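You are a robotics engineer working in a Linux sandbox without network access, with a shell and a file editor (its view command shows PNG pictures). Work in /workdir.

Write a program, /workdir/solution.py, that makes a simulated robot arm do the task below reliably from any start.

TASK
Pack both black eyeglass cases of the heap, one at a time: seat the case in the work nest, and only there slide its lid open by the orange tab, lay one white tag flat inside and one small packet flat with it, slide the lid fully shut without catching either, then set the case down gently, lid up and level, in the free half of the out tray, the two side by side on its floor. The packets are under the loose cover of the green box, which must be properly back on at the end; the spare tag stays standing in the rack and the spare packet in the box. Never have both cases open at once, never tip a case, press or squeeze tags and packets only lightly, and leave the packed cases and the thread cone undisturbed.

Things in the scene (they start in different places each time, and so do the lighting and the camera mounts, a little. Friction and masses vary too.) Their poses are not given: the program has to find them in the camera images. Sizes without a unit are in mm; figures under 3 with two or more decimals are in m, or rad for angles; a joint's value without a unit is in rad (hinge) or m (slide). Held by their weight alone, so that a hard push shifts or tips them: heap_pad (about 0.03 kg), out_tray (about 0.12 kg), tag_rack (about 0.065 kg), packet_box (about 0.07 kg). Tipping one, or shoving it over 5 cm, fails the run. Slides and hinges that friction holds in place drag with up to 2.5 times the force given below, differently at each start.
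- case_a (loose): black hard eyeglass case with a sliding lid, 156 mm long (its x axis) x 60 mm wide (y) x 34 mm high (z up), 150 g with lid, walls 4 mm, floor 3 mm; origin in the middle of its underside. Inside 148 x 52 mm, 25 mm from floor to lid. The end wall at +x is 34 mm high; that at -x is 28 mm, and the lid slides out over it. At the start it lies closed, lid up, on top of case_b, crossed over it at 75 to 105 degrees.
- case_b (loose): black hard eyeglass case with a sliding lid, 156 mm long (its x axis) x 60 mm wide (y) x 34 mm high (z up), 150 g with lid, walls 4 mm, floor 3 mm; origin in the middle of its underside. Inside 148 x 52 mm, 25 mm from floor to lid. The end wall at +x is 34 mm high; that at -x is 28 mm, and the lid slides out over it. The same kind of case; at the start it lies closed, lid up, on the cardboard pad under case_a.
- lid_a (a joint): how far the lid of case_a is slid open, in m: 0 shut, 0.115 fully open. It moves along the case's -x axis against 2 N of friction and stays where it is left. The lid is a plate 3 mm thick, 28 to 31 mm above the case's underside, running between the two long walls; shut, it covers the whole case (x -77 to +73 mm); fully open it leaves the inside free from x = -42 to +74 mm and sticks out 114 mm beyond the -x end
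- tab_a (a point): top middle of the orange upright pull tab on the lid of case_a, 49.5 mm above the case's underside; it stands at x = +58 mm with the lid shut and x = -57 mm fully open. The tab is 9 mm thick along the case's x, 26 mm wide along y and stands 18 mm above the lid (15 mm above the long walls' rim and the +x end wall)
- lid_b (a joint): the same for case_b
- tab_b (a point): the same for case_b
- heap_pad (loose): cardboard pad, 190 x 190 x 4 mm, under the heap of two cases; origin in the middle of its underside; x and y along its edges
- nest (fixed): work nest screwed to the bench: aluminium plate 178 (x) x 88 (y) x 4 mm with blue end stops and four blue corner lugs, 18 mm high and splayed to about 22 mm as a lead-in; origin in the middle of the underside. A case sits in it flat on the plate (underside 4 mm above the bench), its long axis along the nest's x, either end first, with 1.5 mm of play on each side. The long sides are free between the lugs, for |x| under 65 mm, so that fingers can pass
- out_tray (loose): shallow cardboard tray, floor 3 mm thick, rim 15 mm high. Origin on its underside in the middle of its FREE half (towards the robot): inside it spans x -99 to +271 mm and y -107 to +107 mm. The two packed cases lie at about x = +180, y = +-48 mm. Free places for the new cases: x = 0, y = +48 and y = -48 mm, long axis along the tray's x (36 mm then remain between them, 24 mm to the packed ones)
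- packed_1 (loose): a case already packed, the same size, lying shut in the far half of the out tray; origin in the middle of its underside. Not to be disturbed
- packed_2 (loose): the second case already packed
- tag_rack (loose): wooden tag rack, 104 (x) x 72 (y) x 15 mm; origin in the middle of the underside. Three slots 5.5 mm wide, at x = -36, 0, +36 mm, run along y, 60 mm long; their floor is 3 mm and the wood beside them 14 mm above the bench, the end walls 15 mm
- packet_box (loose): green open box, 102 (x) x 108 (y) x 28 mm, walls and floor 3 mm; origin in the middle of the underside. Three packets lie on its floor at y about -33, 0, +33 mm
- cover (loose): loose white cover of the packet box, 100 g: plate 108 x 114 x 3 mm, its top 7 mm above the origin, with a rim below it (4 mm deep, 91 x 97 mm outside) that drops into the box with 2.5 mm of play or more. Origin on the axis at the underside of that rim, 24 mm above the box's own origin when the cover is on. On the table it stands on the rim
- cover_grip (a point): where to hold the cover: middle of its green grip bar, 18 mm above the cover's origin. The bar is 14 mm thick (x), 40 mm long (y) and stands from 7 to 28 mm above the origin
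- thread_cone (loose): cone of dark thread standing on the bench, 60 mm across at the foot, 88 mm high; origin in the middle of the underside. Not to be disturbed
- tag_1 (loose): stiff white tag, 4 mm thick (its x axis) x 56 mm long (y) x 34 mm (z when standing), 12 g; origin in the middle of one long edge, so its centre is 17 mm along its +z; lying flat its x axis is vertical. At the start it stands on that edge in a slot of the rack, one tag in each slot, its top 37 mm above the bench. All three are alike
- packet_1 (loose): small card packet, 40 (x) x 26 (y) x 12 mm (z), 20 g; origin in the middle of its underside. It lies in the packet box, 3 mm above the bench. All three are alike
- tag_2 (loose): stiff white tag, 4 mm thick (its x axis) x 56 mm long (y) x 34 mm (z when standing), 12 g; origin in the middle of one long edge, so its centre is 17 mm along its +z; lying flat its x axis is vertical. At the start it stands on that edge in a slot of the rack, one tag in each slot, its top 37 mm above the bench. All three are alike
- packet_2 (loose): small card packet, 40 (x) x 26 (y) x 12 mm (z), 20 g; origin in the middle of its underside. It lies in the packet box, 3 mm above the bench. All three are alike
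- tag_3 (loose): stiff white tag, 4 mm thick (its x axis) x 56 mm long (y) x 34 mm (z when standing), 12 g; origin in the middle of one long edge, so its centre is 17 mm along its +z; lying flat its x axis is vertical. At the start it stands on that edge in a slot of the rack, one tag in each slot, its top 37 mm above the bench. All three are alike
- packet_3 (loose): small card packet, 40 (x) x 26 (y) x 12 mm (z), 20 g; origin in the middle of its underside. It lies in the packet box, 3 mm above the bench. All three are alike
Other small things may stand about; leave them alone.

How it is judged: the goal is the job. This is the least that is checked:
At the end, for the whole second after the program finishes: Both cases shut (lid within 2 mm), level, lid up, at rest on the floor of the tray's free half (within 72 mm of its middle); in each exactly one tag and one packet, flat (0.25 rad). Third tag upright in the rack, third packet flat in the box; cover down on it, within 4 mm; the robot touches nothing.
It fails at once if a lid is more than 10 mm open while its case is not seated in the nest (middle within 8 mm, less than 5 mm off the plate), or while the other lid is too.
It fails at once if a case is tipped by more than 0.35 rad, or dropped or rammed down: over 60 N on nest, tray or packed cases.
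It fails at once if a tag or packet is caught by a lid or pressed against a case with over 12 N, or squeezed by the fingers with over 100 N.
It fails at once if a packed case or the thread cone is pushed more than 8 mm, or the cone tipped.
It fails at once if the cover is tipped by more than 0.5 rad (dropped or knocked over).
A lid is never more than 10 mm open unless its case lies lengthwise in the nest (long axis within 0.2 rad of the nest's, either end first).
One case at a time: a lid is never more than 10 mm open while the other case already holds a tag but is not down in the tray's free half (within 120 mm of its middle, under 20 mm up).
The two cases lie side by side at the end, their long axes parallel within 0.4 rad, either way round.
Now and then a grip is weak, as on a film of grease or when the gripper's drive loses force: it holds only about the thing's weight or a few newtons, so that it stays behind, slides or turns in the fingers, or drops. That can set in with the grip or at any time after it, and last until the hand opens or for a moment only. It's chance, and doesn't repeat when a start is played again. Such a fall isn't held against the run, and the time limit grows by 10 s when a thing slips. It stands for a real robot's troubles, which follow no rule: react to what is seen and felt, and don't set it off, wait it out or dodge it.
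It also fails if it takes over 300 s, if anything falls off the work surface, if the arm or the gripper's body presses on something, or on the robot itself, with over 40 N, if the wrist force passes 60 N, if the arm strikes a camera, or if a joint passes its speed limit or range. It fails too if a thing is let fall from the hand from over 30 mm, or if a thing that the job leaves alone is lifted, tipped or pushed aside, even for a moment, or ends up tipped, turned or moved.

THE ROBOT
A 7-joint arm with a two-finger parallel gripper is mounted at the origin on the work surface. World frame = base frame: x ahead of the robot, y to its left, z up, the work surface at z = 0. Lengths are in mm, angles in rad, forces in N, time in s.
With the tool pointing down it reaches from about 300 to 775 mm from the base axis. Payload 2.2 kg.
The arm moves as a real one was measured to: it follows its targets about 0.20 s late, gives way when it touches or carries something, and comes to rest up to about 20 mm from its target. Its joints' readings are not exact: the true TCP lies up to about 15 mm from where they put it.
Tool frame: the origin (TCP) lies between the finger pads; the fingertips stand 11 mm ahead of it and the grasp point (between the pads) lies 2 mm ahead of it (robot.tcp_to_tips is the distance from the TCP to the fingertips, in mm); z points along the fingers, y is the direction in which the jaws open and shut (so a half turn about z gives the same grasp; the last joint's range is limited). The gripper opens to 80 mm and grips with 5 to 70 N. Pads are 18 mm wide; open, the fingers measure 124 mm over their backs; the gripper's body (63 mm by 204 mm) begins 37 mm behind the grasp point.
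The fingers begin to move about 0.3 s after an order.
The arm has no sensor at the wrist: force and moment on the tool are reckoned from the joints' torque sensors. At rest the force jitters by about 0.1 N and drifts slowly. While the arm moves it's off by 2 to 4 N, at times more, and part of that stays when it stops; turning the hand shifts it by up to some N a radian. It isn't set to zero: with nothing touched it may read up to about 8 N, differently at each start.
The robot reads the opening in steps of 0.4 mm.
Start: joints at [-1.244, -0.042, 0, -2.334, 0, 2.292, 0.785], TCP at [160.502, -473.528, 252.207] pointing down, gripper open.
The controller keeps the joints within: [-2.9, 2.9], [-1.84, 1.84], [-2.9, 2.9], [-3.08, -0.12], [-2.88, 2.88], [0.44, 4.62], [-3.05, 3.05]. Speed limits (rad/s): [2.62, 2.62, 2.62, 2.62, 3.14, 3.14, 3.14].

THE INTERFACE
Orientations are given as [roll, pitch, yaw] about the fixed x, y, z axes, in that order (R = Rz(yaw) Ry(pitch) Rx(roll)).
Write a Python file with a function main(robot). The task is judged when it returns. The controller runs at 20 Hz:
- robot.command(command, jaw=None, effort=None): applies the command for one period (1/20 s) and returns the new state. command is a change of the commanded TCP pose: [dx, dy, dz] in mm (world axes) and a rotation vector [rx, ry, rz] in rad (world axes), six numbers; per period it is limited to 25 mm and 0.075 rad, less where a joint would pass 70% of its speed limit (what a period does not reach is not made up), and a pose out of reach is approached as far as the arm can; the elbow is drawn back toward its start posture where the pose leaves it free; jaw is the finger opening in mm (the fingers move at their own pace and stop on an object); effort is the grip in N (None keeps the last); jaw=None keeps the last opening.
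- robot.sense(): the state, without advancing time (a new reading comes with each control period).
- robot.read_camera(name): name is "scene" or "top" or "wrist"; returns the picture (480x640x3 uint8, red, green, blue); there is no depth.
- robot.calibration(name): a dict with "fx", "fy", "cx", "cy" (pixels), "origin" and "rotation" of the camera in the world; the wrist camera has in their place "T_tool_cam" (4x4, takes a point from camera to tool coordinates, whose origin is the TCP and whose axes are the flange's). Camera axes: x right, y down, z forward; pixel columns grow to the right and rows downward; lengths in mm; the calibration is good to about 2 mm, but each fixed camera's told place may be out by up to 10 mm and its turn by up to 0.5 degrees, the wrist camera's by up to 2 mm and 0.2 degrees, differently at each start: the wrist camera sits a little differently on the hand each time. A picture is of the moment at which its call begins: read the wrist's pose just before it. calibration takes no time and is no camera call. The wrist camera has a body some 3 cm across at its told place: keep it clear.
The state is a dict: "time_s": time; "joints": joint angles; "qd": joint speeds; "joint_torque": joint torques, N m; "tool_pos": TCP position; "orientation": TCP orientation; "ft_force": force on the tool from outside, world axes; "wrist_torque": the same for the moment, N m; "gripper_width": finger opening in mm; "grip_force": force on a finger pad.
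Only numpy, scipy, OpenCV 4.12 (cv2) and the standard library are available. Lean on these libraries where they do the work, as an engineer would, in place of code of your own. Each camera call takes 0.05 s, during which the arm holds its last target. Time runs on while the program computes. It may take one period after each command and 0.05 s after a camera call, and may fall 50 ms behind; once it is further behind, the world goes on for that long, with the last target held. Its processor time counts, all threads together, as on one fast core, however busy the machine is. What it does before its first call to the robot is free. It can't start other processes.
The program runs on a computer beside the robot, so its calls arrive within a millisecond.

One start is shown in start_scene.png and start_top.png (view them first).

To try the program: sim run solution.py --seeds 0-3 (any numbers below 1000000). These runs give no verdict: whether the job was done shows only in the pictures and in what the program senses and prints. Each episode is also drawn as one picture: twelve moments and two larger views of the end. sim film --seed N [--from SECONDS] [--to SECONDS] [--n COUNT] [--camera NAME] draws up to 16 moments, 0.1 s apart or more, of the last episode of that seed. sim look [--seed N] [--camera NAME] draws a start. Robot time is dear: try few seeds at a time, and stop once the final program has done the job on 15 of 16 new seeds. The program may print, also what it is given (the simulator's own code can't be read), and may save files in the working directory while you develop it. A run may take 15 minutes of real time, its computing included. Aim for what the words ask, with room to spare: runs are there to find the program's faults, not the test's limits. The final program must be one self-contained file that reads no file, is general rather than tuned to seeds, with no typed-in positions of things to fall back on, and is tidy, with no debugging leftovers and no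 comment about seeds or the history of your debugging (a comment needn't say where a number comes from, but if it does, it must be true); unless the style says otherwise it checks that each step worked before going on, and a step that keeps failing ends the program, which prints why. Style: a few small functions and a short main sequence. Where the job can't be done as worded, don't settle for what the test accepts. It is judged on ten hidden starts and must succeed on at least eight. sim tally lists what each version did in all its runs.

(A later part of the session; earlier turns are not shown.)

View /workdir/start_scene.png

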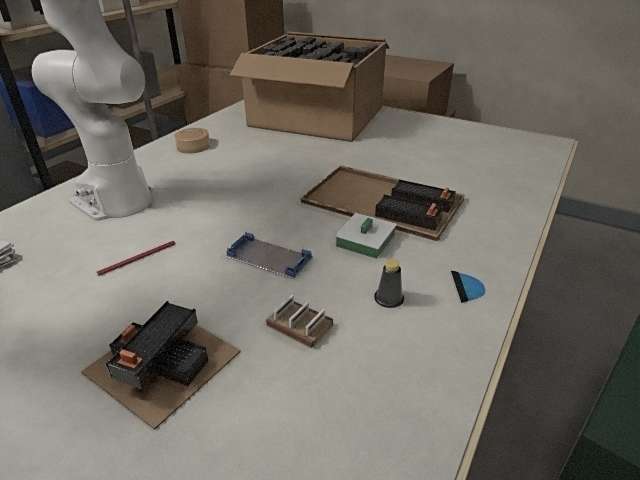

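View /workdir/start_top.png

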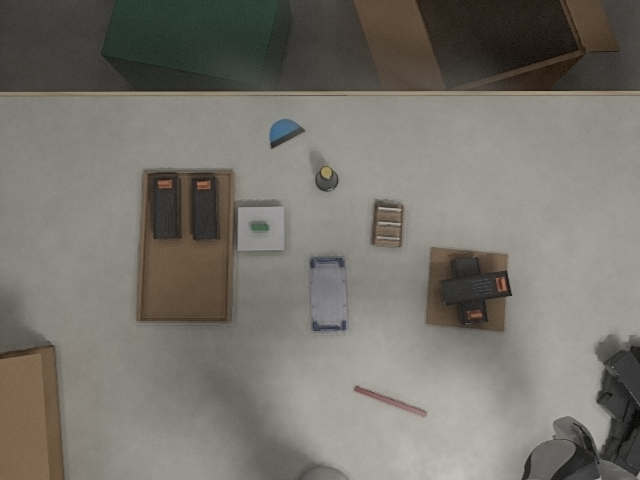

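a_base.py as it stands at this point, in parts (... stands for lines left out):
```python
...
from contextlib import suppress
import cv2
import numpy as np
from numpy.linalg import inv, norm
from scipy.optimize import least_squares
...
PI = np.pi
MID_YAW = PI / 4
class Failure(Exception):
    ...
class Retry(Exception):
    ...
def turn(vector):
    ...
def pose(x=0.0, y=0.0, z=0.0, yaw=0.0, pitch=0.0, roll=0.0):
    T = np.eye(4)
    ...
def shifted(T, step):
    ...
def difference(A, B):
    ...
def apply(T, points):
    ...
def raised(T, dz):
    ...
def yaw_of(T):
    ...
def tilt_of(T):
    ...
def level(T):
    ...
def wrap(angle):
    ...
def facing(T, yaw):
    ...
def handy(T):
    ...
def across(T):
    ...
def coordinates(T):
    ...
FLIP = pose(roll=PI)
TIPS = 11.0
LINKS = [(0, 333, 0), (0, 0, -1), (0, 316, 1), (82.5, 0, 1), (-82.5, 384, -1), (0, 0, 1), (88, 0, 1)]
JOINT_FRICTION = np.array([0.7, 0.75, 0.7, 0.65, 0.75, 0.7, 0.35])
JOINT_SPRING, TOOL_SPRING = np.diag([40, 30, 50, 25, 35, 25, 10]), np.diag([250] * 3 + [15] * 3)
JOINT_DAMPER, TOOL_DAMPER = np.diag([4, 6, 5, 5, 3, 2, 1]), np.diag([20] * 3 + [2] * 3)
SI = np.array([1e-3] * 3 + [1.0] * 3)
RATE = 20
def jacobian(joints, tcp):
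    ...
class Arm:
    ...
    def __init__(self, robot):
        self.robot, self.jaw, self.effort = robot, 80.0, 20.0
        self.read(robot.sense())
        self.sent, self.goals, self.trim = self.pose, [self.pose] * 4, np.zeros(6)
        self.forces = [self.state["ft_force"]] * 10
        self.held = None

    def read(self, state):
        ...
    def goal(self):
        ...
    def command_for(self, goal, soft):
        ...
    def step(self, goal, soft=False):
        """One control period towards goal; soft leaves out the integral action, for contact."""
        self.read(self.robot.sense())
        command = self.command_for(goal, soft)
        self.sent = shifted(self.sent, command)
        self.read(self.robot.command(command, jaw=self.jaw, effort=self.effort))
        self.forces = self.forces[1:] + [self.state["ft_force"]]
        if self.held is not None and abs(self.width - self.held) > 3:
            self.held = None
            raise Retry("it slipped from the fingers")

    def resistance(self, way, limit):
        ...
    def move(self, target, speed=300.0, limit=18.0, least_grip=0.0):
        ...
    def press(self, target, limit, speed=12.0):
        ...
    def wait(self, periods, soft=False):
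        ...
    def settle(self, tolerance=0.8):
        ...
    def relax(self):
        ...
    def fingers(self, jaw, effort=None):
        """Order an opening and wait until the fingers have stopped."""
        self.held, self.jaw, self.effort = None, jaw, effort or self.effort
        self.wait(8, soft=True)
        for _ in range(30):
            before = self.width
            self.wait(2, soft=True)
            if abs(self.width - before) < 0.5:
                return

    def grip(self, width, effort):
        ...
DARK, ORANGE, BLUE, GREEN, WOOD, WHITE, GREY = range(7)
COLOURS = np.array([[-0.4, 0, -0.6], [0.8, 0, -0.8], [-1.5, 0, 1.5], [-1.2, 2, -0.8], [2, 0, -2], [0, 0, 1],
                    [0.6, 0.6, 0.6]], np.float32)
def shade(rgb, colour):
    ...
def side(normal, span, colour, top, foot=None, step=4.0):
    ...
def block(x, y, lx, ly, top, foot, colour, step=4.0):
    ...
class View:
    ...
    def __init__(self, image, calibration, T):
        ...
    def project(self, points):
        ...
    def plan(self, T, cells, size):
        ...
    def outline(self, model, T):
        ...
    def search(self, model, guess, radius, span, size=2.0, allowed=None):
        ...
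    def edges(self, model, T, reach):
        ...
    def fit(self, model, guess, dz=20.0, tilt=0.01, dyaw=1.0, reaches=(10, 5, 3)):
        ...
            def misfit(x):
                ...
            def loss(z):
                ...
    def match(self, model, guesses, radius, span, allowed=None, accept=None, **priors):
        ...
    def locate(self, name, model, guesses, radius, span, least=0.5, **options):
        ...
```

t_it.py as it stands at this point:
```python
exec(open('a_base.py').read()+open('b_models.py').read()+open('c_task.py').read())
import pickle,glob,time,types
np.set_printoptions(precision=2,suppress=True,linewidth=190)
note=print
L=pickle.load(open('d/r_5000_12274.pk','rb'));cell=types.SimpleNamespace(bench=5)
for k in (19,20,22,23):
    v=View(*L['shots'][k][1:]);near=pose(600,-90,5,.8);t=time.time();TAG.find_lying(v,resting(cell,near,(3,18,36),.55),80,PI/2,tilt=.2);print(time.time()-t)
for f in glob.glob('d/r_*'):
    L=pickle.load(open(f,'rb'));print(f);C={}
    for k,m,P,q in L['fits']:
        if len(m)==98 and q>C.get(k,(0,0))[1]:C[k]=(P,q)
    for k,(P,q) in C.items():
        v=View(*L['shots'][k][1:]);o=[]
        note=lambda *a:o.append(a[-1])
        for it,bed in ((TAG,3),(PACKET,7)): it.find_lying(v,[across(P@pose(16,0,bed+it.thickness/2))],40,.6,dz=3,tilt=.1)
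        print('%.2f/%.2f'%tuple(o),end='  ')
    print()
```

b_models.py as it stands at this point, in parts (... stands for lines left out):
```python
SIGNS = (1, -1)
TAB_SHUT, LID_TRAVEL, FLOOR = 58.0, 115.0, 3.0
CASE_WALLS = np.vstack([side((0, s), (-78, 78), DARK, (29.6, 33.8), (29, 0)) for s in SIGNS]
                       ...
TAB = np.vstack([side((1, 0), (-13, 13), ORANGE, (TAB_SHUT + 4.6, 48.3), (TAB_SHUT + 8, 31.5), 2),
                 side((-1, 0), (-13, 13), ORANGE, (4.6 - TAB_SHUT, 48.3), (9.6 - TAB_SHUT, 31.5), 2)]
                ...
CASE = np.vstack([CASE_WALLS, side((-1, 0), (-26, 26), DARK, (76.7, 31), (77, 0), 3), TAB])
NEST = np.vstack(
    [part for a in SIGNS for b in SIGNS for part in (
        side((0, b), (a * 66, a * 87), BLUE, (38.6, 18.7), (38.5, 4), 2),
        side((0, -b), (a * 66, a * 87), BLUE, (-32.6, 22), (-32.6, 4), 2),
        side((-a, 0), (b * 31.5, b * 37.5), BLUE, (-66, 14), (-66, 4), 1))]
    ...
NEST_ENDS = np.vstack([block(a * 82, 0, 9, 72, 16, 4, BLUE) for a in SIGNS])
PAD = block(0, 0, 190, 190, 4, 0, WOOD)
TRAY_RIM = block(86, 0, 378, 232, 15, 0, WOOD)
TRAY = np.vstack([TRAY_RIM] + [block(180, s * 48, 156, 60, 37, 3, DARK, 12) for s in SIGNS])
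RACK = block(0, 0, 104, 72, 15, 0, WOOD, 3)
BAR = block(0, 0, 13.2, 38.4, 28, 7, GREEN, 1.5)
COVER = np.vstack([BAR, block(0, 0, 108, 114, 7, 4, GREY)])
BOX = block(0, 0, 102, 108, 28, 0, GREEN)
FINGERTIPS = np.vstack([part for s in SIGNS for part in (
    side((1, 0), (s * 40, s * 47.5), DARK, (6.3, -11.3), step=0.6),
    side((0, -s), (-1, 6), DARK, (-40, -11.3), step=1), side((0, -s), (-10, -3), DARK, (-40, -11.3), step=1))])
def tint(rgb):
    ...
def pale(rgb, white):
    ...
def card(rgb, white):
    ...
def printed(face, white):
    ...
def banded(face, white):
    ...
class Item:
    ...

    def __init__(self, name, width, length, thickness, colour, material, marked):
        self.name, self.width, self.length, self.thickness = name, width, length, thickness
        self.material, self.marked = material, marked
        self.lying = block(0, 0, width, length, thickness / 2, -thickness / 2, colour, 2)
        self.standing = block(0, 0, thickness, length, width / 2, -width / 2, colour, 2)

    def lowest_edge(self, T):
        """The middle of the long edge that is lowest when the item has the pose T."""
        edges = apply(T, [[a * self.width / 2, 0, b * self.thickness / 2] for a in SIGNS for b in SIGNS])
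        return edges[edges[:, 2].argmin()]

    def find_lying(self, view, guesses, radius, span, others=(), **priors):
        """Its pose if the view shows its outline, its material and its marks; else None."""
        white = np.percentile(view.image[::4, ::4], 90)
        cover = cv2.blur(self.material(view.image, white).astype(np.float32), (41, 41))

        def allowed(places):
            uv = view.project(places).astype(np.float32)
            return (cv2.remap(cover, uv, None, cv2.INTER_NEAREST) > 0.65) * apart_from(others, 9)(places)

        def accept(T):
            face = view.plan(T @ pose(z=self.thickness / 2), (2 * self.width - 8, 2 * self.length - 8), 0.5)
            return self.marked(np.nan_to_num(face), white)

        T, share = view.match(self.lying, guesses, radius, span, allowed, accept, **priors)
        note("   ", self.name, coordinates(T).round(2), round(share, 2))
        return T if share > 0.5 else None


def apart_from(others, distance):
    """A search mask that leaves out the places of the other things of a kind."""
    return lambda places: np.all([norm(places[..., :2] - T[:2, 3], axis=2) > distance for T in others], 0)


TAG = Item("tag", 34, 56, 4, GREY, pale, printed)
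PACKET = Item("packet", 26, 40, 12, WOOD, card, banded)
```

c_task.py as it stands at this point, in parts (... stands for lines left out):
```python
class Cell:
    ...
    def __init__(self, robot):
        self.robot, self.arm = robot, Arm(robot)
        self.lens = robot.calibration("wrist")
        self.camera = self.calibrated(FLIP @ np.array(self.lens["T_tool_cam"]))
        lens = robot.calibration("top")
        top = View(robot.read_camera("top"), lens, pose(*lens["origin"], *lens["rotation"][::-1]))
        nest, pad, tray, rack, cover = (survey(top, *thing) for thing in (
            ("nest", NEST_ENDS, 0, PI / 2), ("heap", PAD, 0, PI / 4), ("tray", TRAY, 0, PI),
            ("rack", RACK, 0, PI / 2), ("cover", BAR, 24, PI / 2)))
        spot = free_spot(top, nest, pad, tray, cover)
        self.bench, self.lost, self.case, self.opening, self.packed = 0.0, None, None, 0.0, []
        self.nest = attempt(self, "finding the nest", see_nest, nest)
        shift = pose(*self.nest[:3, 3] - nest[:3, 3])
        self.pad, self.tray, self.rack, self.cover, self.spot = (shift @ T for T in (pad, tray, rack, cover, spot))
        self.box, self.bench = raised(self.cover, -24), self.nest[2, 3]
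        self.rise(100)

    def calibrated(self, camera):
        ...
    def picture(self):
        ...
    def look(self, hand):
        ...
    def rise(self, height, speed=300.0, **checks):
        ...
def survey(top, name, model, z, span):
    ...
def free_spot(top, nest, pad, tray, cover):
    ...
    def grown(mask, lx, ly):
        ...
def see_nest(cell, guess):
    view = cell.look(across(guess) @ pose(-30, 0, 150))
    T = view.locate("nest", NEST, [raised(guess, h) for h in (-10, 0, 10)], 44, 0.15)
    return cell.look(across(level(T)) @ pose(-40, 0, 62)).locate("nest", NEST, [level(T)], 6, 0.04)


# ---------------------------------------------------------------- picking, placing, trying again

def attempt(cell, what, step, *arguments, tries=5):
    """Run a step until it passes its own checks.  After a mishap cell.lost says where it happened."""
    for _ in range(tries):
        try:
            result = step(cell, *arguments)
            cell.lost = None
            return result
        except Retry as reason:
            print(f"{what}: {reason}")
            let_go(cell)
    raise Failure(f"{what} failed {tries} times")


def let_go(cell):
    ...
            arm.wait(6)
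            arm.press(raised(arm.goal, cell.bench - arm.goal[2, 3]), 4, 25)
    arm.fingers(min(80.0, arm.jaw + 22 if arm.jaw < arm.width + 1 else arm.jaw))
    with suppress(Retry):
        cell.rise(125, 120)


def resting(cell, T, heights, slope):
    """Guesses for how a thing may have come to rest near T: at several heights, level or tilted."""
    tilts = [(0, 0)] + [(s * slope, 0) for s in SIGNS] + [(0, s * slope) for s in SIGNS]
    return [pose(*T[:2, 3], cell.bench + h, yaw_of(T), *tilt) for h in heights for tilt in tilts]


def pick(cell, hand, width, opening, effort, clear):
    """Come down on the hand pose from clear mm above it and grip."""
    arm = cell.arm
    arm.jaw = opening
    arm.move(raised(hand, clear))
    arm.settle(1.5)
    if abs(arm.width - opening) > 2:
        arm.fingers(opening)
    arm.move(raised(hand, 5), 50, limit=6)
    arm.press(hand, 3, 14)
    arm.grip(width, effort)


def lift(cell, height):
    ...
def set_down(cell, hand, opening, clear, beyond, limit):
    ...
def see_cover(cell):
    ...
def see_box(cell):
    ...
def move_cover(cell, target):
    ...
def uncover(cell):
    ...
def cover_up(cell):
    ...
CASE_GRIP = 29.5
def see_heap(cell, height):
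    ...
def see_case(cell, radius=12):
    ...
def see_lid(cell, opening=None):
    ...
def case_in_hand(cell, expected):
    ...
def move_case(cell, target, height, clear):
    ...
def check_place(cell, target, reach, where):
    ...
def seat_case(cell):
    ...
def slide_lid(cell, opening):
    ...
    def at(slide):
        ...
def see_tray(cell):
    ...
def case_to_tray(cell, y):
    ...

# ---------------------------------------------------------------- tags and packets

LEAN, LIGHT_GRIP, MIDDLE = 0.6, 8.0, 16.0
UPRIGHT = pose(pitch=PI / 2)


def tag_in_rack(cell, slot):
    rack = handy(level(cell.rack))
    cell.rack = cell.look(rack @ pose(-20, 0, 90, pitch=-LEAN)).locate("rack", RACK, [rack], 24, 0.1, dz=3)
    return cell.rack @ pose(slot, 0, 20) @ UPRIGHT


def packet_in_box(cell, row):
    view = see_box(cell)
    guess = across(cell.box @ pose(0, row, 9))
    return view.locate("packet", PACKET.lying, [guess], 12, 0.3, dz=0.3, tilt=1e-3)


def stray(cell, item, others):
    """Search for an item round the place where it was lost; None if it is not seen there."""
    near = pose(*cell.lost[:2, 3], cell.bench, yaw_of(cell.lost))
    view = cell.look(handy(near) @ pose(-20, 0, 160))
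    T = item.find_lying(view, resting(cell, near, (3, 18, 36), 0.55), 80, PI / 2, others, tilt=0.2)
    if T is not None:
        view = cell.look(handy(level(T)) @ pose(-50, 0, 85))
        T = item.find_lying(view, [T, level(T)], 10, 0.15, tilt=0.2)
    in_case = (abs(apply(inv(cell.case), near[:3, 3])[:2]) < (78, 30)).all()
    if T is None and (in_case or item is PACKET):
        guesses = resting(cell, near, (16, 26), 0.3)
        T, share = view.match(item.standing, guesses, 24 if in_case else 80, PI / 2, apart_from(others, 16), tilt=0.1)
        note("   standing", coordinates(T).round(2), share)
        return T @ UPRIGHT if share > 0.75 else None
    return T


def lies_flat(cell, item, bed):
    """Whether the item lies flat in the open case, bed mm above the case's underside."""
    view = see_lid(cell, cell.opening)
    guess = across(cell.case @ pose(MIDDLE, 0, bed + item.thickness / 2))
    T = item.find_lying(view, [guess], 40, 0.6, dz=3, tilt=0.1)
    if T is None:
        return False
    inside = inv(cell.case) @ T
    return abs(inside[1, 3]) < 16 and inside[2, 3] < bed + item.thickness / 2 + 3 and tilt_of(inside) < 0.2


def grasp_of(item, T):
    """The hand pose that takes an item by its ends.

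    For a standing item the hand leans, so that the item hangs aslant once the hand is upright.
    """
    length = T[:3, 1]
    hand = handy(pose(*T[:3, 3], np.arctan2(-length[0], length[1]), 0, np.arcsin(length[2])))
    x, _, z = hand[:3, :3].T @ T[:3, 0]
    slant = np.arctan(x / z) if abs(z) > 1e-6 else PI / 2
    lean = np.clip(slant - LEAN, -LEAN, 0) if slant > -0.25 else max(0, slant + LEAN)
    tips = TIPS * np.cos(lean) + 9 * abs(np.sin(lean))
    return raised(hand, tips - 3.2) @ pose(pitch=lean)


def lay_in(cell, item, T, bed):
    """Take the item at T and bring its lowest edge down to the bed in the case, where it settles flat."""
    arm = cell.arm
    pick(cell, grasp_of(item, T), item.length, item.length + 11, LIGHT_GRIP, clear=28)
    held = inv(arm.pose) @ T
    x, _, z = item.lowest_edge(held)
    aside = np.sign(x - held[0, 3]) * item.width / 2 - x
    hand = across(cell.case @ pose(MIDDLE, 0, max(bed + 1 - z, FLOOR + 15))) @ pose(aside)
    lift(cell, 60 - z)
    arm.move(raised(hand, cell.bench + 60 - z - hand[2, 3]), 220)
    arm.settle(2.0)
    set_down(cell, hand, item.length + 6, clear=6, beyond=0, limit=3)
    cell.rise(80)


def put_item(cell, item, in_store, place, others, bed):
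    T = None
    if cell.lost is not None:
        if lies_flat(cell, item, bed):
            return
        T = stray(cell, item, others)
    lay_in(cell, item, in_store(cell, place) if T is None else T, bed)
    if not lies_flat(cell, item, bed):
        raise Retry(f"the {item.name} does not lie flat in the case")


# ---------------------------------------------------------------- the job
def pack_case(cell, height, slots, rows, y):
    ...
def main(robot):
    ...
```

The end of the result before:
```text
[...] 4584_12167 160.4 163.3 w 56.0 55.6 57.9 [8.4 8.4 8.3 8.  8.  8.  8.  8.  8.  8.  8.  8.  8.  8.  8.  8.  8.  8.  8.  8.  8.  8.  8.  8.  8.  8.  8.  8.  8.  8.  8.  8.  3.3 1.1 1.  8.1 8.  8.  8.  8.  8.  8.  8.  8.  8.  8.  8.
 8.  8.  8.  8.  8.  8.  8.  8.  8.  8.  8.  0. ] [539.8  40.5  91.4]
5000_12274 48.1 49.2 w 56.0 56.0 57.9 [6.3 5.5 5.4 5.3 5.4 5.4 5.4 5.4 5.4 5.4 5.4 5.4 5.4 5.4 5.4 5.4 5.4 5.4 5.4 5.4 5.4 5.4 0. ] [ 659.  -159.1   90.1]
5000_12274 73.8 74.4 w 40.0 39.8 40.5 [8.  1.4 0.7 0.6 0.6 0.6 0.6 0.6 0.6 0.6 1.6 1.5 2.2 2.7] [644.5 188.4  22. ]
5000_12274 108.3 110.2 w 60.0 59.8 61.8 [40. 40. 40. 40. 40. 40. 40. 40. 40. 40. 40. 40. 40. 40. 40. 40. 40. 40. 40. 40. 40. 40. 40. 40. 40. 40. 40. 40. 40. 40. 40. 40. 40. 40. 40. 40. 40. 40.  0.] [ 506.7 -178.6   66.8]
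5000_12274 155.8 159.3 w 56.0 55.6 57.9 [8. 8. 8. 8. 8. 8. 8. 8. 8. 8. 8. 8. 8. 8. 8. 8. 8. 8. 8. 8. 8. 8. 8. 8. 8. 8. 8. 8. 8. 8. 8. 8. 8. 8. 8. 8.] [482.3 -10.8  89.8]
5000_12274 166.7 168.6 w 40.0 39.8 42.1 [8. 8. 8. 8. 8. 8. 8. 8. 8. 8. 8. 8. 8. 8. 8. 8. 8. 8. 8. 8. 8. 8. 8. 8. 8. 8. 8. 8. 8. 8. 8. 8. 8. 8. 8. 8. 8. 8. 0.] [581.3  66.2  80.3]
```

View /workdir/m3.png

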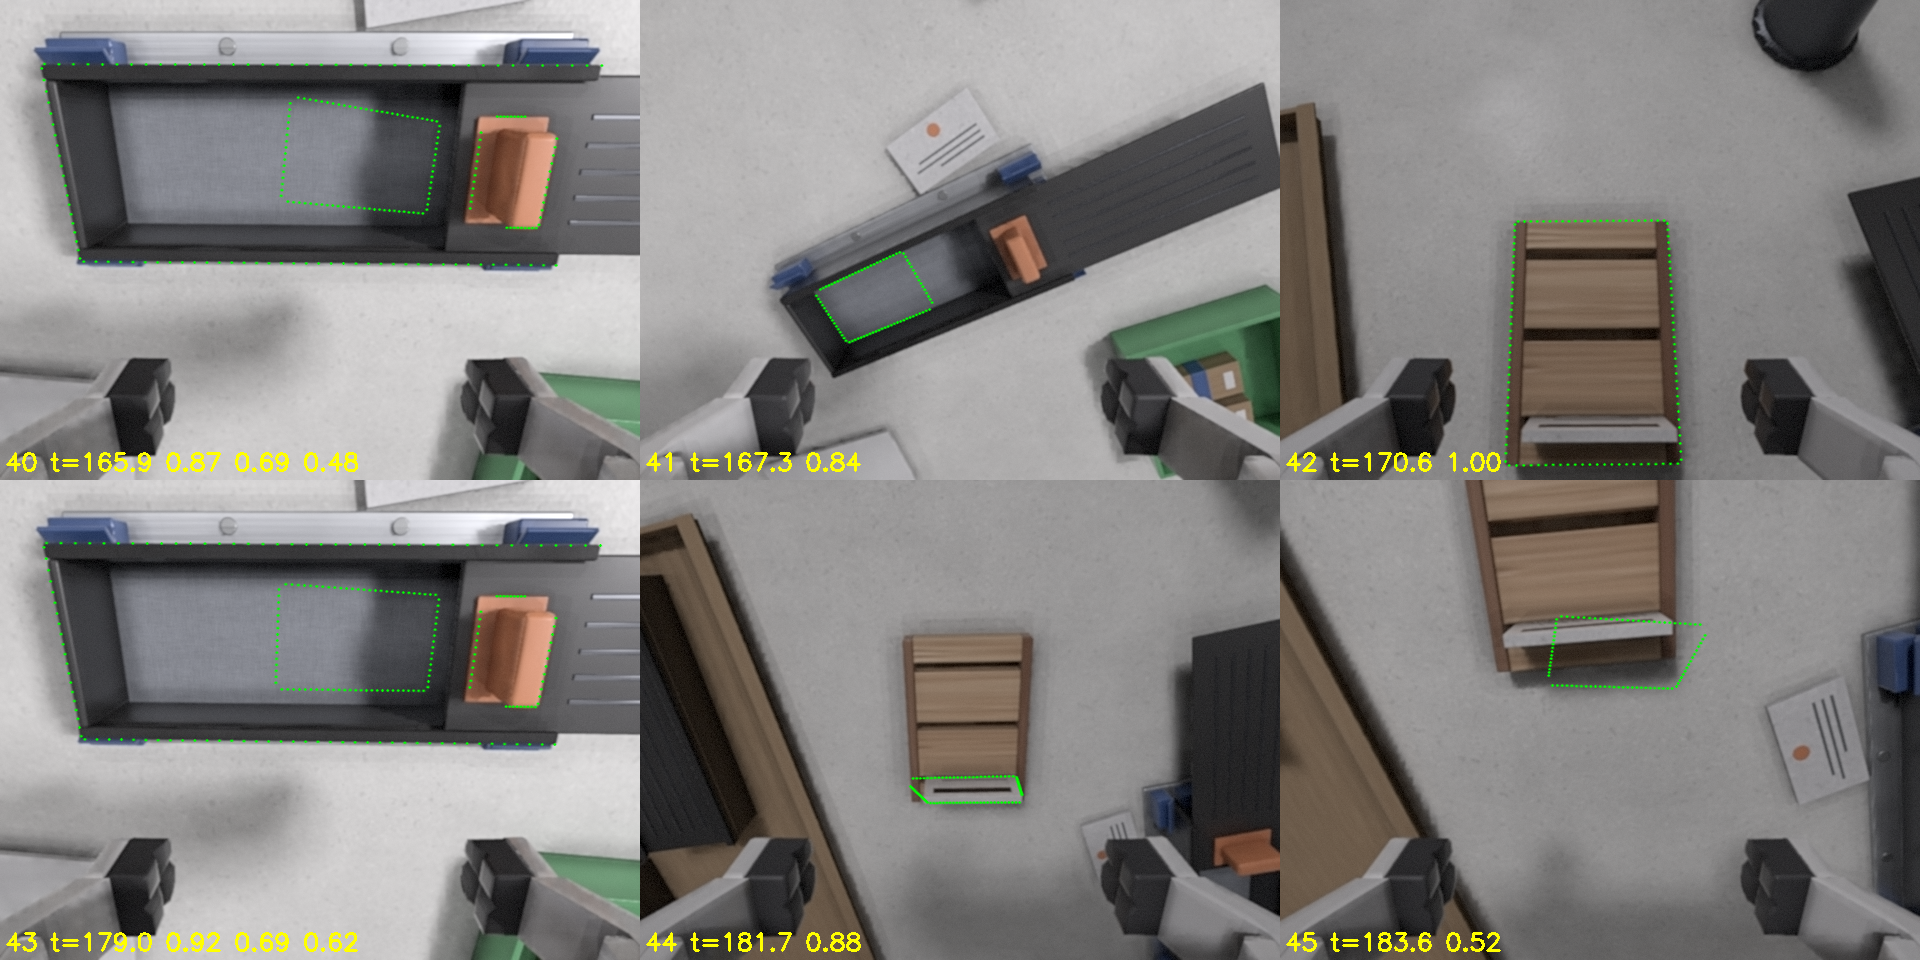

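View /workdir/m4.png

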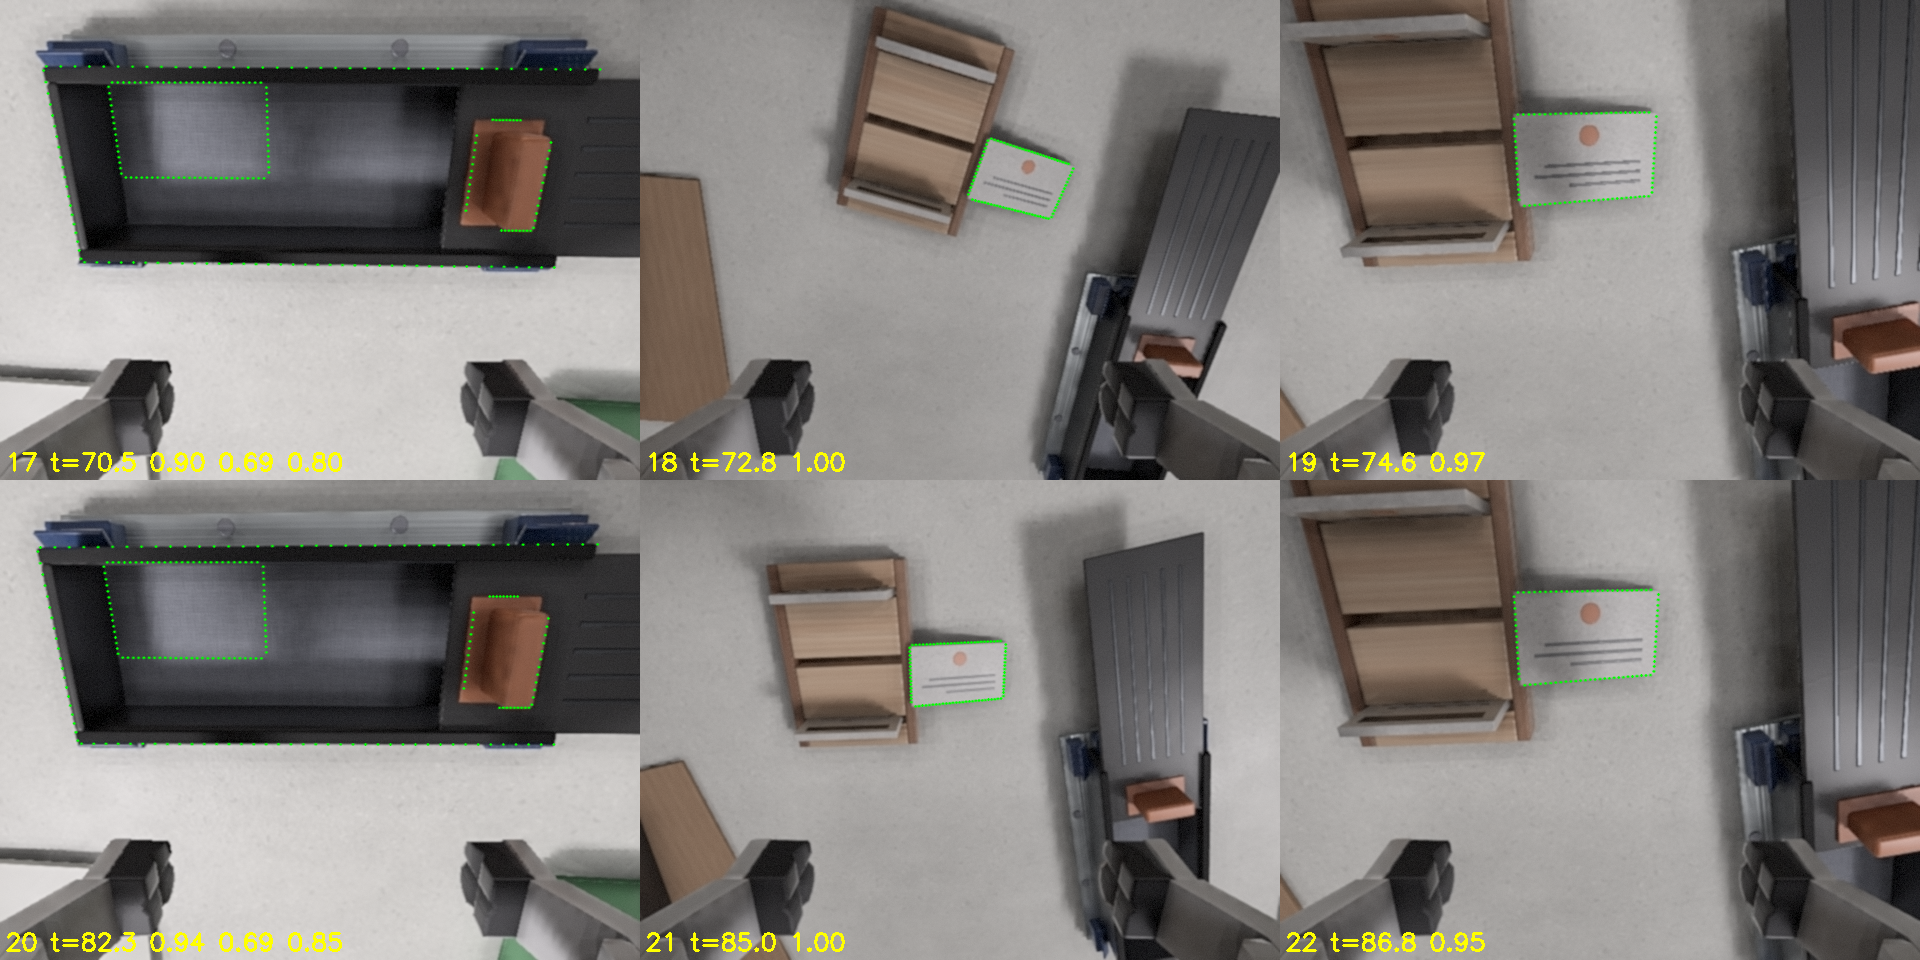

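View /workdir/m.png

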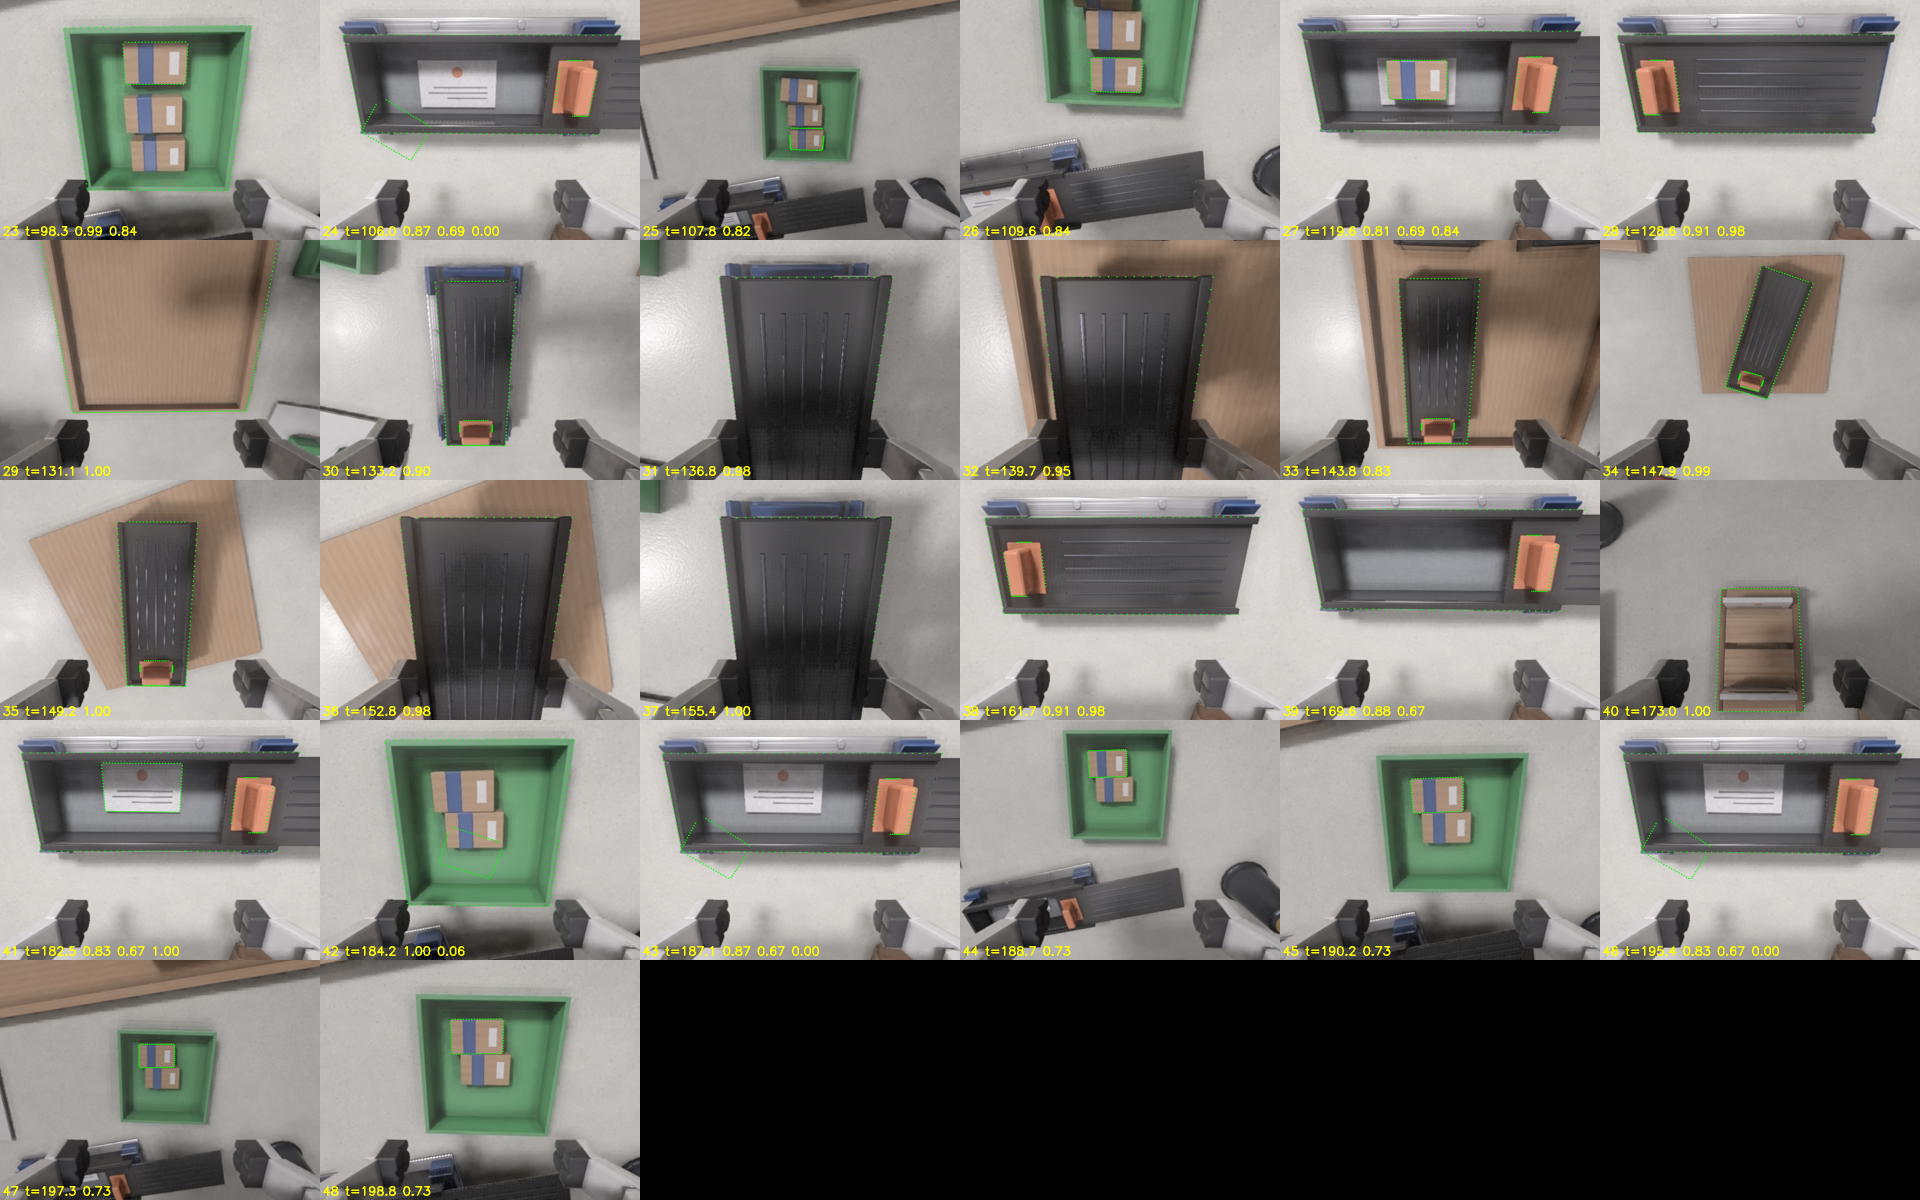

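```bash
cd /workdir; python3 - <<'E'
def R(a,b):
    global s
    assert a in s,a
    s=s.replace(a,b)
s=open('a_base.py').read()
R("        self.held = None\n\n    def read","        self.held = None       # the fingers' opening while they hold something\n        self.released = None   # the hand's pose when it last lost or let go of something\n\n    def read")
R("""            self.held = None
            raise Retry("it slipped""","""            self.held, self.released = None, self.pose
            raise Retry("it slipped""")
R("""        self.held, self.jaw, self.effort = None, jaw, effort or self.effort
""","""        if self.held is not None:
            self.held, self.released = None, self.pose
        self.jaw, self.effort = jaw, effort or self.effort
""")
open('a_base.py','w').write(s)
s=open('b_models.py').read()
a=s.index('def tint');b=s.index('    def lowest_edge')
s=s[:a]+'''def tag_pixels(rgb):
    """Masks of a tag's pale face and of the thin dark lines printed on it."""
    grey = rgb.mean(2)
    ground = cv2.morphologyEx(grey, cv2.MORPH_CLOSE, np.ones((7, 7)))
    pale = (np.ptp(rgb, axis=2) < 0.17 * ground) & (ground > 75)
    return pale, pale & (grey < 0.8 * ground)


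def packet_pixels(rgb):
    """Masks of a packet's face, card or blue, and of its blue band."""
    tint = (rgb[..., 0] - rgb[..., 2]) / (rgb.mean(2) + 10)
    face = (abs(tint) > 0.2) & (rgb[..., 1] < rgb.max(2))
    return face, face & (tint < 0)


class Item:
    """A tag or a packet.  Its pose is at its centre: x along its width, y along its length."""

    def __init__(self, name, width, length, thickness, colour, pixels, rounding=0.0):
        self.name, self.width, self.length, self.thickness, self.pixels = name, width, length, thickness, pixels
        self.lying = block(0, 0, width - rounding, length - rounding, thickness / 2, -thickness / 2, colour, 2)
        self.standing = block(0, 0, thickness, length - rounding, width / 2, -width / 2, colour, 2)

'''+s[b:]
a=s.index('    def find_lying');b=s.index('def apart_from')
s=s[:a]+'''    def find_lying(self, view, guesses, radius, span, others=(), **priors):
        """Its pose if the view shows its outline, its face and its marks; else None."""
        face, marks = (cv2.blur(mask.astype(np.float32), (45, 45)) for mask in self.pixels(view.image))
        likely = ((face > 0.6) & (marks > 0.03)).astype(np.float32)

        def allowed(places):
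            uv = view.project(places).astype(np.float32)
            return cv2.remap(likely, uv, None, cv2.INTER_NEAREST) * apart_from(others, 12)(places)

        def accept(T):
            top = view.plan(T @ pose(z=self.thickness / 2), (2 * self.width - 8, 2 * self.length - 8), 0.5)
            face, marks = self.pixels(np.nan_to_num(top))
            note("      accept", face.mean().round(2), marks.mean().round(2)) if DEBUG else 0
            return face.mean() > 0.65 and 0.06 < marks.mean() < 0.4

        T, share = view.match(self.lying, guesses, radius, span, allowed, accept, **priors)
        note("   ", self.name, coordinates(T).round(2), round(share, 2))
        return T if share > 0.55 else None


'''+s[b:]
R("GREY, pale, printed)","GREY, tag_pixels)");R("WOOD, card, banded)","WOOD, packet_pixels, rounding=0.5)\nDEBUG=False")
open('b_models.py','w').write(s)
s=open('c_task.py').read()
R("self.bench, self.lost, self.case, self.opening, self.packed = 0.0, None, None, 0.0, []","""self.bench, self.case, self.opening, self.packed = 0.0, None, 0.0, []
        self.approach = 80.0   # the fingers' opening before the last grip
        self.lost = None       # after a mishap: the hand's pose where it happened
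        self.misses = 0        # after a mishap: how many tries in a row have gripped nothing""")
a=s.index('def attempt');b=s.index('def resting')
s=s[:a]+'''def attempt(cell, what, step, *arguments, tries=6):
    """Run a step until it passes its own checks."""
    cell.lost, cell.misses = None, 0
    for _ in range(tries):
        cell.arm.released = None
        try:
            return step(cell, *arguments)
        except Retry as reason:
            print(f"{what}: {reason}")
            back_off(cell)
    raise Failure(f"{what} failed {tries} times")


def back_off(cell):
    """Put down whatever is still in the fingers, note where things went wrong, and rise."""
    arm = cell.arm
    arm.relax()
    with suppress(Retry):
        if arm.held is not None:
            arm.wait(6)
            arm.press(raised(arm.goal, cell.bench - arm.goal[2, 3]), 4, 20)
    arm.fingers(max(arm.jaw, cell.approach))
    if arm.released is not None:
        cell.lost, cell.misses = arm.released, 0
    else:
        cell.lost, cell.misses = arm.pose if cell.lost is None else cell.lost, cell.misses + 1
    with suppress(Retry):
        cell.rise(125, 120)


'''+s[b:]
R("    arm.jaw = opening\n","    arm.jaw = cell.approach = opening\n")
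a=s.index('def tag_in_rack');b=s.index('def lies_flat')
s=s[:a]+'''def stray(cell, item, others):
    """Search for an item round the place where it was lost; None if it is not seen there."""
    near = pose(*cell.lost[:2, 3], cell.bench, yaw_of(cell.lost) + cell.misses * PI / 2)
    view = cell.look(handy(near) @ pose(-25, 0, 165))
    T = item.find_lying(view, resting(cell, near, (3, 18, 36), 0.55), 90, PI / 2, others, tilt=0.2)
    if T is not None:
        view = cell.look(handy(level(T)) @ pose(-50, 0, 85))
        T = item.find_lying(view, [T, level(T)], 10, 0.15, tilt=0.2)
    in_case = (abs(apply(inv(cell.case), near[:3, 3])[:2]) < (78, 30)).all()
    if T is None and (in_case or item is PACKET):
        view = cell.look(across(level(cell.case)) @ pose(-60, 0, 90)) if in_case else view
        guesses = resting(cell, near, (16, 26), 0.3)
        T, share = view.match(item.standing, guesses, 20 if in_case else 90, PI / 2, apart_from(others, 18), tilt=0.1)
        note("   standing", coordinates(T).round(2), share)
        return T @ UPRIGHT if share > 0.8 else None
    return T


def recover(cell, item, others):
    """Find a lost item.  If its ends were out of reach, first move it by its sides to the open bench."""
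    T = stray(cell, item, others)
    if T is None or cell.misses % 2 == 0:
        return T
    pick(cell, grasp_of(T @ pose(yaw=PI / 2)), item.width, item.width + 11, LIGHT_GRIP, clear=28)
    lift(cell, 75)
    hand = handy(cell.nest @ pose(0, np.copysign(135, (inv(cell.nest) @ T)[1, 3]), TIPS))
    cell.arm.move(raised(hand, 64), 220)
    set_down(cell, hand, item.width + 11, clear=22, beyond=3, limit=3)
    cell.lost, cell.misses = cell.arm.released, 0
    cell.rise(100)
    return stray(cell, item, others)


def next_tag(cell, left):
    """The pose of the tag to take, when there were that many left in the rack."""
    slot, *spares = (0, 36, -36)[-left:]
    if cell.lost is not None:
        T = recover(cell, TAG, [cell.rack @ pose(x) for x in spares])
        if T is not None:
            return T
    rack = handy(level(cell.rack))
    view = cell.look(rack @ pose(-10, 0, 90, pitch=-LEAN))
    cell.rack = view.locate("rack", RACK, [rack], 24, 0.1, dz=3)
    if tag_pixels(np.nan_to_num(view.plan(cell.rack @ pose(slot, 0, 37), (14, 50), 1.0)))[0].mean() < 0.12:
        raise Retry("the tag is not in its slot")
    return cell.rack @ pose(slot, 0, 20) @ UPRIGHT


def next_packet(cell, left):
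    """The pose of the packet to take: a lost one, or else the one with most room for the fingers."""
    view, found = see_box(cell), []
    while len(found) < left:
        T = PACKET.find_lying(view, [across(cell.box @ pose(z=9))], 40, 0.8, found, dz=0.3, tilt=1e-3)
        if T is None:
            break
        found.append(T)
    T = recover(cell, PACKET, found) if cell.lost is not None and len(found) < left else None
    if T is None and (not found or len(found) < left and cell.lost is not None):
        raise Retry("a packet is missing")
    found.sort(key=lambda P: abs((inv(cell.box) @ P)[0, 3]))
    return found[cell.misses % len(found)] if T is None else T


'''+s[b:]
R("def grasp_of(item, T):","def grasp_of(T):");R("grasp_of(item, T), item.length","grasp_of(T), item.length")
a=s.index('def put_item')
s=s[:a]+'''def put_item(cell, item, choose, left, bed):
    fell_near_case = cell.lost is not None and norm((cell.lost - cell.case)[:2, 3]) < 110
    if fell_near_case and lies_flat(cell, item, bed):
        return
    lay_in(cell, item, choose(cell, left), bed)
    if not lies_flat(cell, item, bed):
        raise Retry(f"the {item.name} does not lie flat in the case")


# ---------------------------------------------------------------- the job

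def pack_case(cell, height, left, y):
    """Pack the case lying at that height on the heap from the stock that is left; put it at y in the tray."""
    attempt(cell, "finding the case", see_heap, height)
    attempt(cell, "seating the case", seat_case)
    attempt(cell, "opening the lid", slide_lid, LID_TRAVEL)
    attempt(cell, "laying in the tag", put_item, TAG, next_tag, left, FLOOR)
    attempt(cell, "laying in the packet", put_item, PACKET, next_packet, left, FLOOR + TAG.thickness)
    attempt(cell, "shutting the lid", slide_lid, 0.0)
    attempt(cell, "finding the tray", see_tray)
    attempt(cell, "putting the case in the tray", case_to_tray, y)


def main(robot):
    try:
        cell = Cell(robot)
        attempt(cell, "taking the cover off", uncover)
        far = np.sign((cell.tray[:3, 3] - cell.nest[:3, 3]) @ cell.tray[:3, 1])
        pack_case(cell, height=38, left=3, y=48 * far)
        pack_case(cell, height=4, left=2, y=-48 * far)
        attempt(cell, "finding the box", see_box)
        attempt(cell, "putting the cover back", cover_up)
        print("Both cases are packed.")
    except Failure as reason:
        print(f"Stopped: {reason}")
'''
open('c_task.py','w').write(s)
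E
cat > t_it.py <<'E'
exec(open('a_base.py').read()+open('b_models.py').read()+open('c_task.py').read())
import pickle,glob,time,types
np.set_printoptions(precision=2,suppress=True,linewidth=190)
note=print;cell=types.SimpleNamespace(bench=5)
for f,ks,near in (('4584_12167',(41,44),pose(540,40,5,.8)),('4965_12309',(18,21),pose(620,138,5))):
  L=pickle.load(open(f'd/r_{f}.pk','rb'))
  for k in ks:
    v=View(*L['shots'][k][1:]);t=time.time();TAG.find_lying(v,resting(cell,near,(3,18,36),.55),90,PI/2,tilt=.2)
for f in glob.glob('d/r_*'):
    L=pickle.load(open(f,'rb'));print(f);C={};B={};K={}
    for k,m,P,q in L['fits']:
        if len(m)==98 and q>C.get(k,(0,0))[1]:C[k]=(P,q)
        if len(m)==104 and q>B.get(k,(0,0))[1]:B[k]=(P,q)
        if len(m)==116 and k>1 and q>K.get(k,(0,0))[1]:K[k]=(P,q)
    for k,(P,q) in C.items():
        v=View(*L['shots'][k][1:]);o=[]
        DEBUG=True;note=lambda *a:o.append(a)
        for it,bed in ((TAG,3),(PACKET,7)):
            T=it.find_lying(v,[across(P@pose(16,0,bed+it.thickness/2))],40,.6,dz=3,tilt=.1)
            if T is not None: print(it.name[0],k,o[-2][1:],o[-1][-1],coordinates(inv(P)@T)[[2,4,5]],end=' |'.replace('np.float64',''))
    print();DEBUG=False
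    for k,(P,q) in B.items():
        v=View(*L['shots'][k][1:]);found=[];t=time.time()
        while len(found)<4:
            T=PACKET.find_lying(v,[across(P@pose(z=9))],40,.8,found,dz=.3,tilt=1e-3)
            if T is None:break
            found.append(T)
        print('   box',k,[(inv(P)@T)[:2,3].round().tolist() for T in found],round(time.time()-t,2))
    for k,(P,q) in K.items():
        v=View(*L['shots'][k][1:]);print('   rack',k,[tag_pixels(np.nan_to_num(v.plan(P@pose(x,0,37),(14,50),1.)))[0].mean().round(2).item() for x in (0,36)],end='')
    print()
E
OMP_NUM_THREADS=1 python3 t_it.py | sed 's/np.float64//g'
```

```text
    tag [539.03  63.18   5.36   1.77  -0.01   0.03] 0.99
    tag [611.74 131.17  16.16  -0.72   0.01   0.71] 0.59
    tag [635.93 100.66  41.45  -0.21   0.07   0.5 ] 0.81
    tag [628.06  97.08  12.94  -0.18  -0.03   0.27] 0.0
d/r_4775_12414.pk
t 13 ((0.97), (0.07)) 1.0 [ 6.06  0.01 -0.04] |p 15 ((0.82), (0.25)) 0.84 [13.17  0.03 -0.02] |t 29 ((0.97), (0.08)) 1.0 [ 3.82 -0.   -0.01] |p 31 ((0.82), (0.25)) 0.84 [12.89  0.04 -0.01] |
   box 14 [[2.0, 32.0], [2.0, -0.0], [-3.0, -33.0]] 0.19
   box 30 [[2.0, -0.0], [-3.0, -33.0]] 0.15
   box 38 [[2.0, -0.0]] 0.08
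   rack 12 [0.37, 0.43]   rack 28 [0.04, 0.37]
d/r_4901_12415.pk
t 13 ((0.97), (0.07)) 1.0 [ 4.92 -0.   -0.01] |p 15 ((0.8), (0.25)) 0.82 [13.24  0.02 -0.01] |t 31 ((0.97), (0.07)) 1.0 [ 4.43 -0.01 -0.01] |p 33 ((0.8), (0.25)) 0.82 [12.95  0.03 -0.01] |
   box 14 [[-1.0, 0.0], [-1.0, -33.0], [-2.0, 34.0]] 0.18
   box 32 [[-1.0, 0.0], [-1.0, -33.0]] 0.13
   box 40 [[-1.0, 0.0]] 0.09
   rack 12 [0.43, 0.59]   rack 30 [0.18, 0.47]
d/r_4626_12316.pk
t 15 ((0.97), (0.07)) 1.0 [ 5.17  0.   -0.  ] |p 17 ((0.81), (0.24)) 0.84 [13.16  0.04 -0.06] |t 31 ((0.97), (0.07)) 1.0 [ 4.32 -0.01  0.01] |p 33 ((0.82), (0.25)) 0.84 [12.72  0.05 -0.07] |
   box 16 [[-1.0, 32.0], [2.0, -33.0], [2.0, 1.0]] 0.2
   box 32 [[2.0, -33.0], [2.0, 1.0]] 0.13
   box 40 [[2.0, 1.0]] 0.09
   rack 14 [0.36, 0.62]   rack 30 [0.04, 0.48]
d/r_4644_12333.pk
t 13 ((0.97), (0.1)) 1.0 [ 5.03 -0.    0.  ] |p 15 ((0.79), (0.24)) 0.84 [12.46  0.05 -0.01] |t 29 ((0.97), (0.11)) 1.0 [ 4.08 -0.02  0.  ] |t 31 ((0.97), (0.11)) 1.0 [ 4.28 -0.01  0.01] |p 34 ((0.78), (0.24)) 0.84 [12.59  0.03 -0.01] |
   box 14 [[2.0, 32.0], [-1.0, -33.0], [-1.0, 1.0]] 0.2
   box 30 [[-1.0, -33.0], [-1.0, 1.0]] 0.14
   box 41 [[-1.0, 1.0]] 0.09
   rack 12 [0.37, 0.68]   rack 28 [0.0, 0.67]
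d/r_4965_12309.pk

   rack 16 [0.3, 0.58]
d/r_4775_12383.pk
t 16 ((1.0), (0.07)) 0.72 [ 7.19 -0.1  -0.01] |t 22 ((0.97), (0.07)) 1.0 [ 4.55 -0.01 -0.  ] |t 24 ((0.97), (0.06)) 1.0 [ 4.84  0.01 -0.02] |p 27 ((0.82), (0.25)) 0.84 [13.14  0.03 -0.03] |
   box 23 [[-1.0, 34.0], [-2.0, -1.0], [1.0, -34.0]] 0.2
   box 42 [[-10.0, 25.0], [-3.0, -2.0]] 0.15
   rack 18 [0.36, 0.68]   rack 21 [0.36, 0.67]   rack 40 [0.02, 0.68]
d/r_4746_12221.pk
t 13 ((0.96), (0.07)) 1.0 [ 5.05  0.   -0.01] |p 15 ((0.83), (0.25)) 0.84 [13.38  0.02 -0.02] |t 29 ((0.96), (0.07)) 1.0 [ 4.7  -0.01  0.  ] |p 31 ((0.83), (0.25)) 0.84 [13.22  0.   -0.06] |
   box 14 [[1.0, 33.0], [-1.0, 1.0], [3.0, -34.0]] 0.2
   box 30 [[-1.0, 1.0], [3.0, -34.0]] 0.14
   box 38 [[-1.0, 1.0]] 0.11
   rack 12 [0.31, 0.58]   rack 28 [0.02, 0.64]
d/r_4584_12167.pk
t 17 ((0.97), (0.08)) 1.0 [ 4.89 -0.02  0.01] |t 19 ((0.97), (0.09)) 1.0 [ 4.53 -0.02  0.01] |p 22 ((0.81), (0.25)) 0.84 [12.71  0.05 -0.02] |
   box 18 [[2.0, -34.0], [-1.0, 1.0], [-1.0, 33.0]] 0.19
   rack 12 [0.36, 0.62]   rack 16 [0.36, 0.66]   rack 39 [0.04, 0.46]   rack 42 [0.06, 0.0]   rack 46 [0.08, 0.0]   rack 50 [0.12, 0.0]   rack 54 [0.09, 0.0]
d/r_5000_12274.pk
t 16 ((0.96), (0.09)) 1.0 [ 4.87 -0.02  0.01] |t 18 ((0.96), (0.1)) 1.0 [ 4.71 -0.02  0.01] |p 21 ((0.81), (0.24)) 0.84 [12.83  0.05 -0.02] |t 38 ((0.97), (0.07)) 1.0 [4.41 0.   0.  ] |t 40 ((0.97), (0.07)) 1.0 [ 4.26 -0.    0.  ] |p 43 ((0.81), (0.24)) 0.84 [13.22  0.06 -0.  ] |
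   box 17 [[-0.0, -35.0], [-2.0, -1.0], [1.0, 32.0]] 0.18
   box 39 [[-2.0, -1.0], [-0.0, -35.0]] 0.16
   box 50 [[-2.0, -1.0]] 0.1
   rack 12 [0.36, 0.37]   rack 15 [0.36, 0.29]   rack 37 [0.0, 0.3]
```

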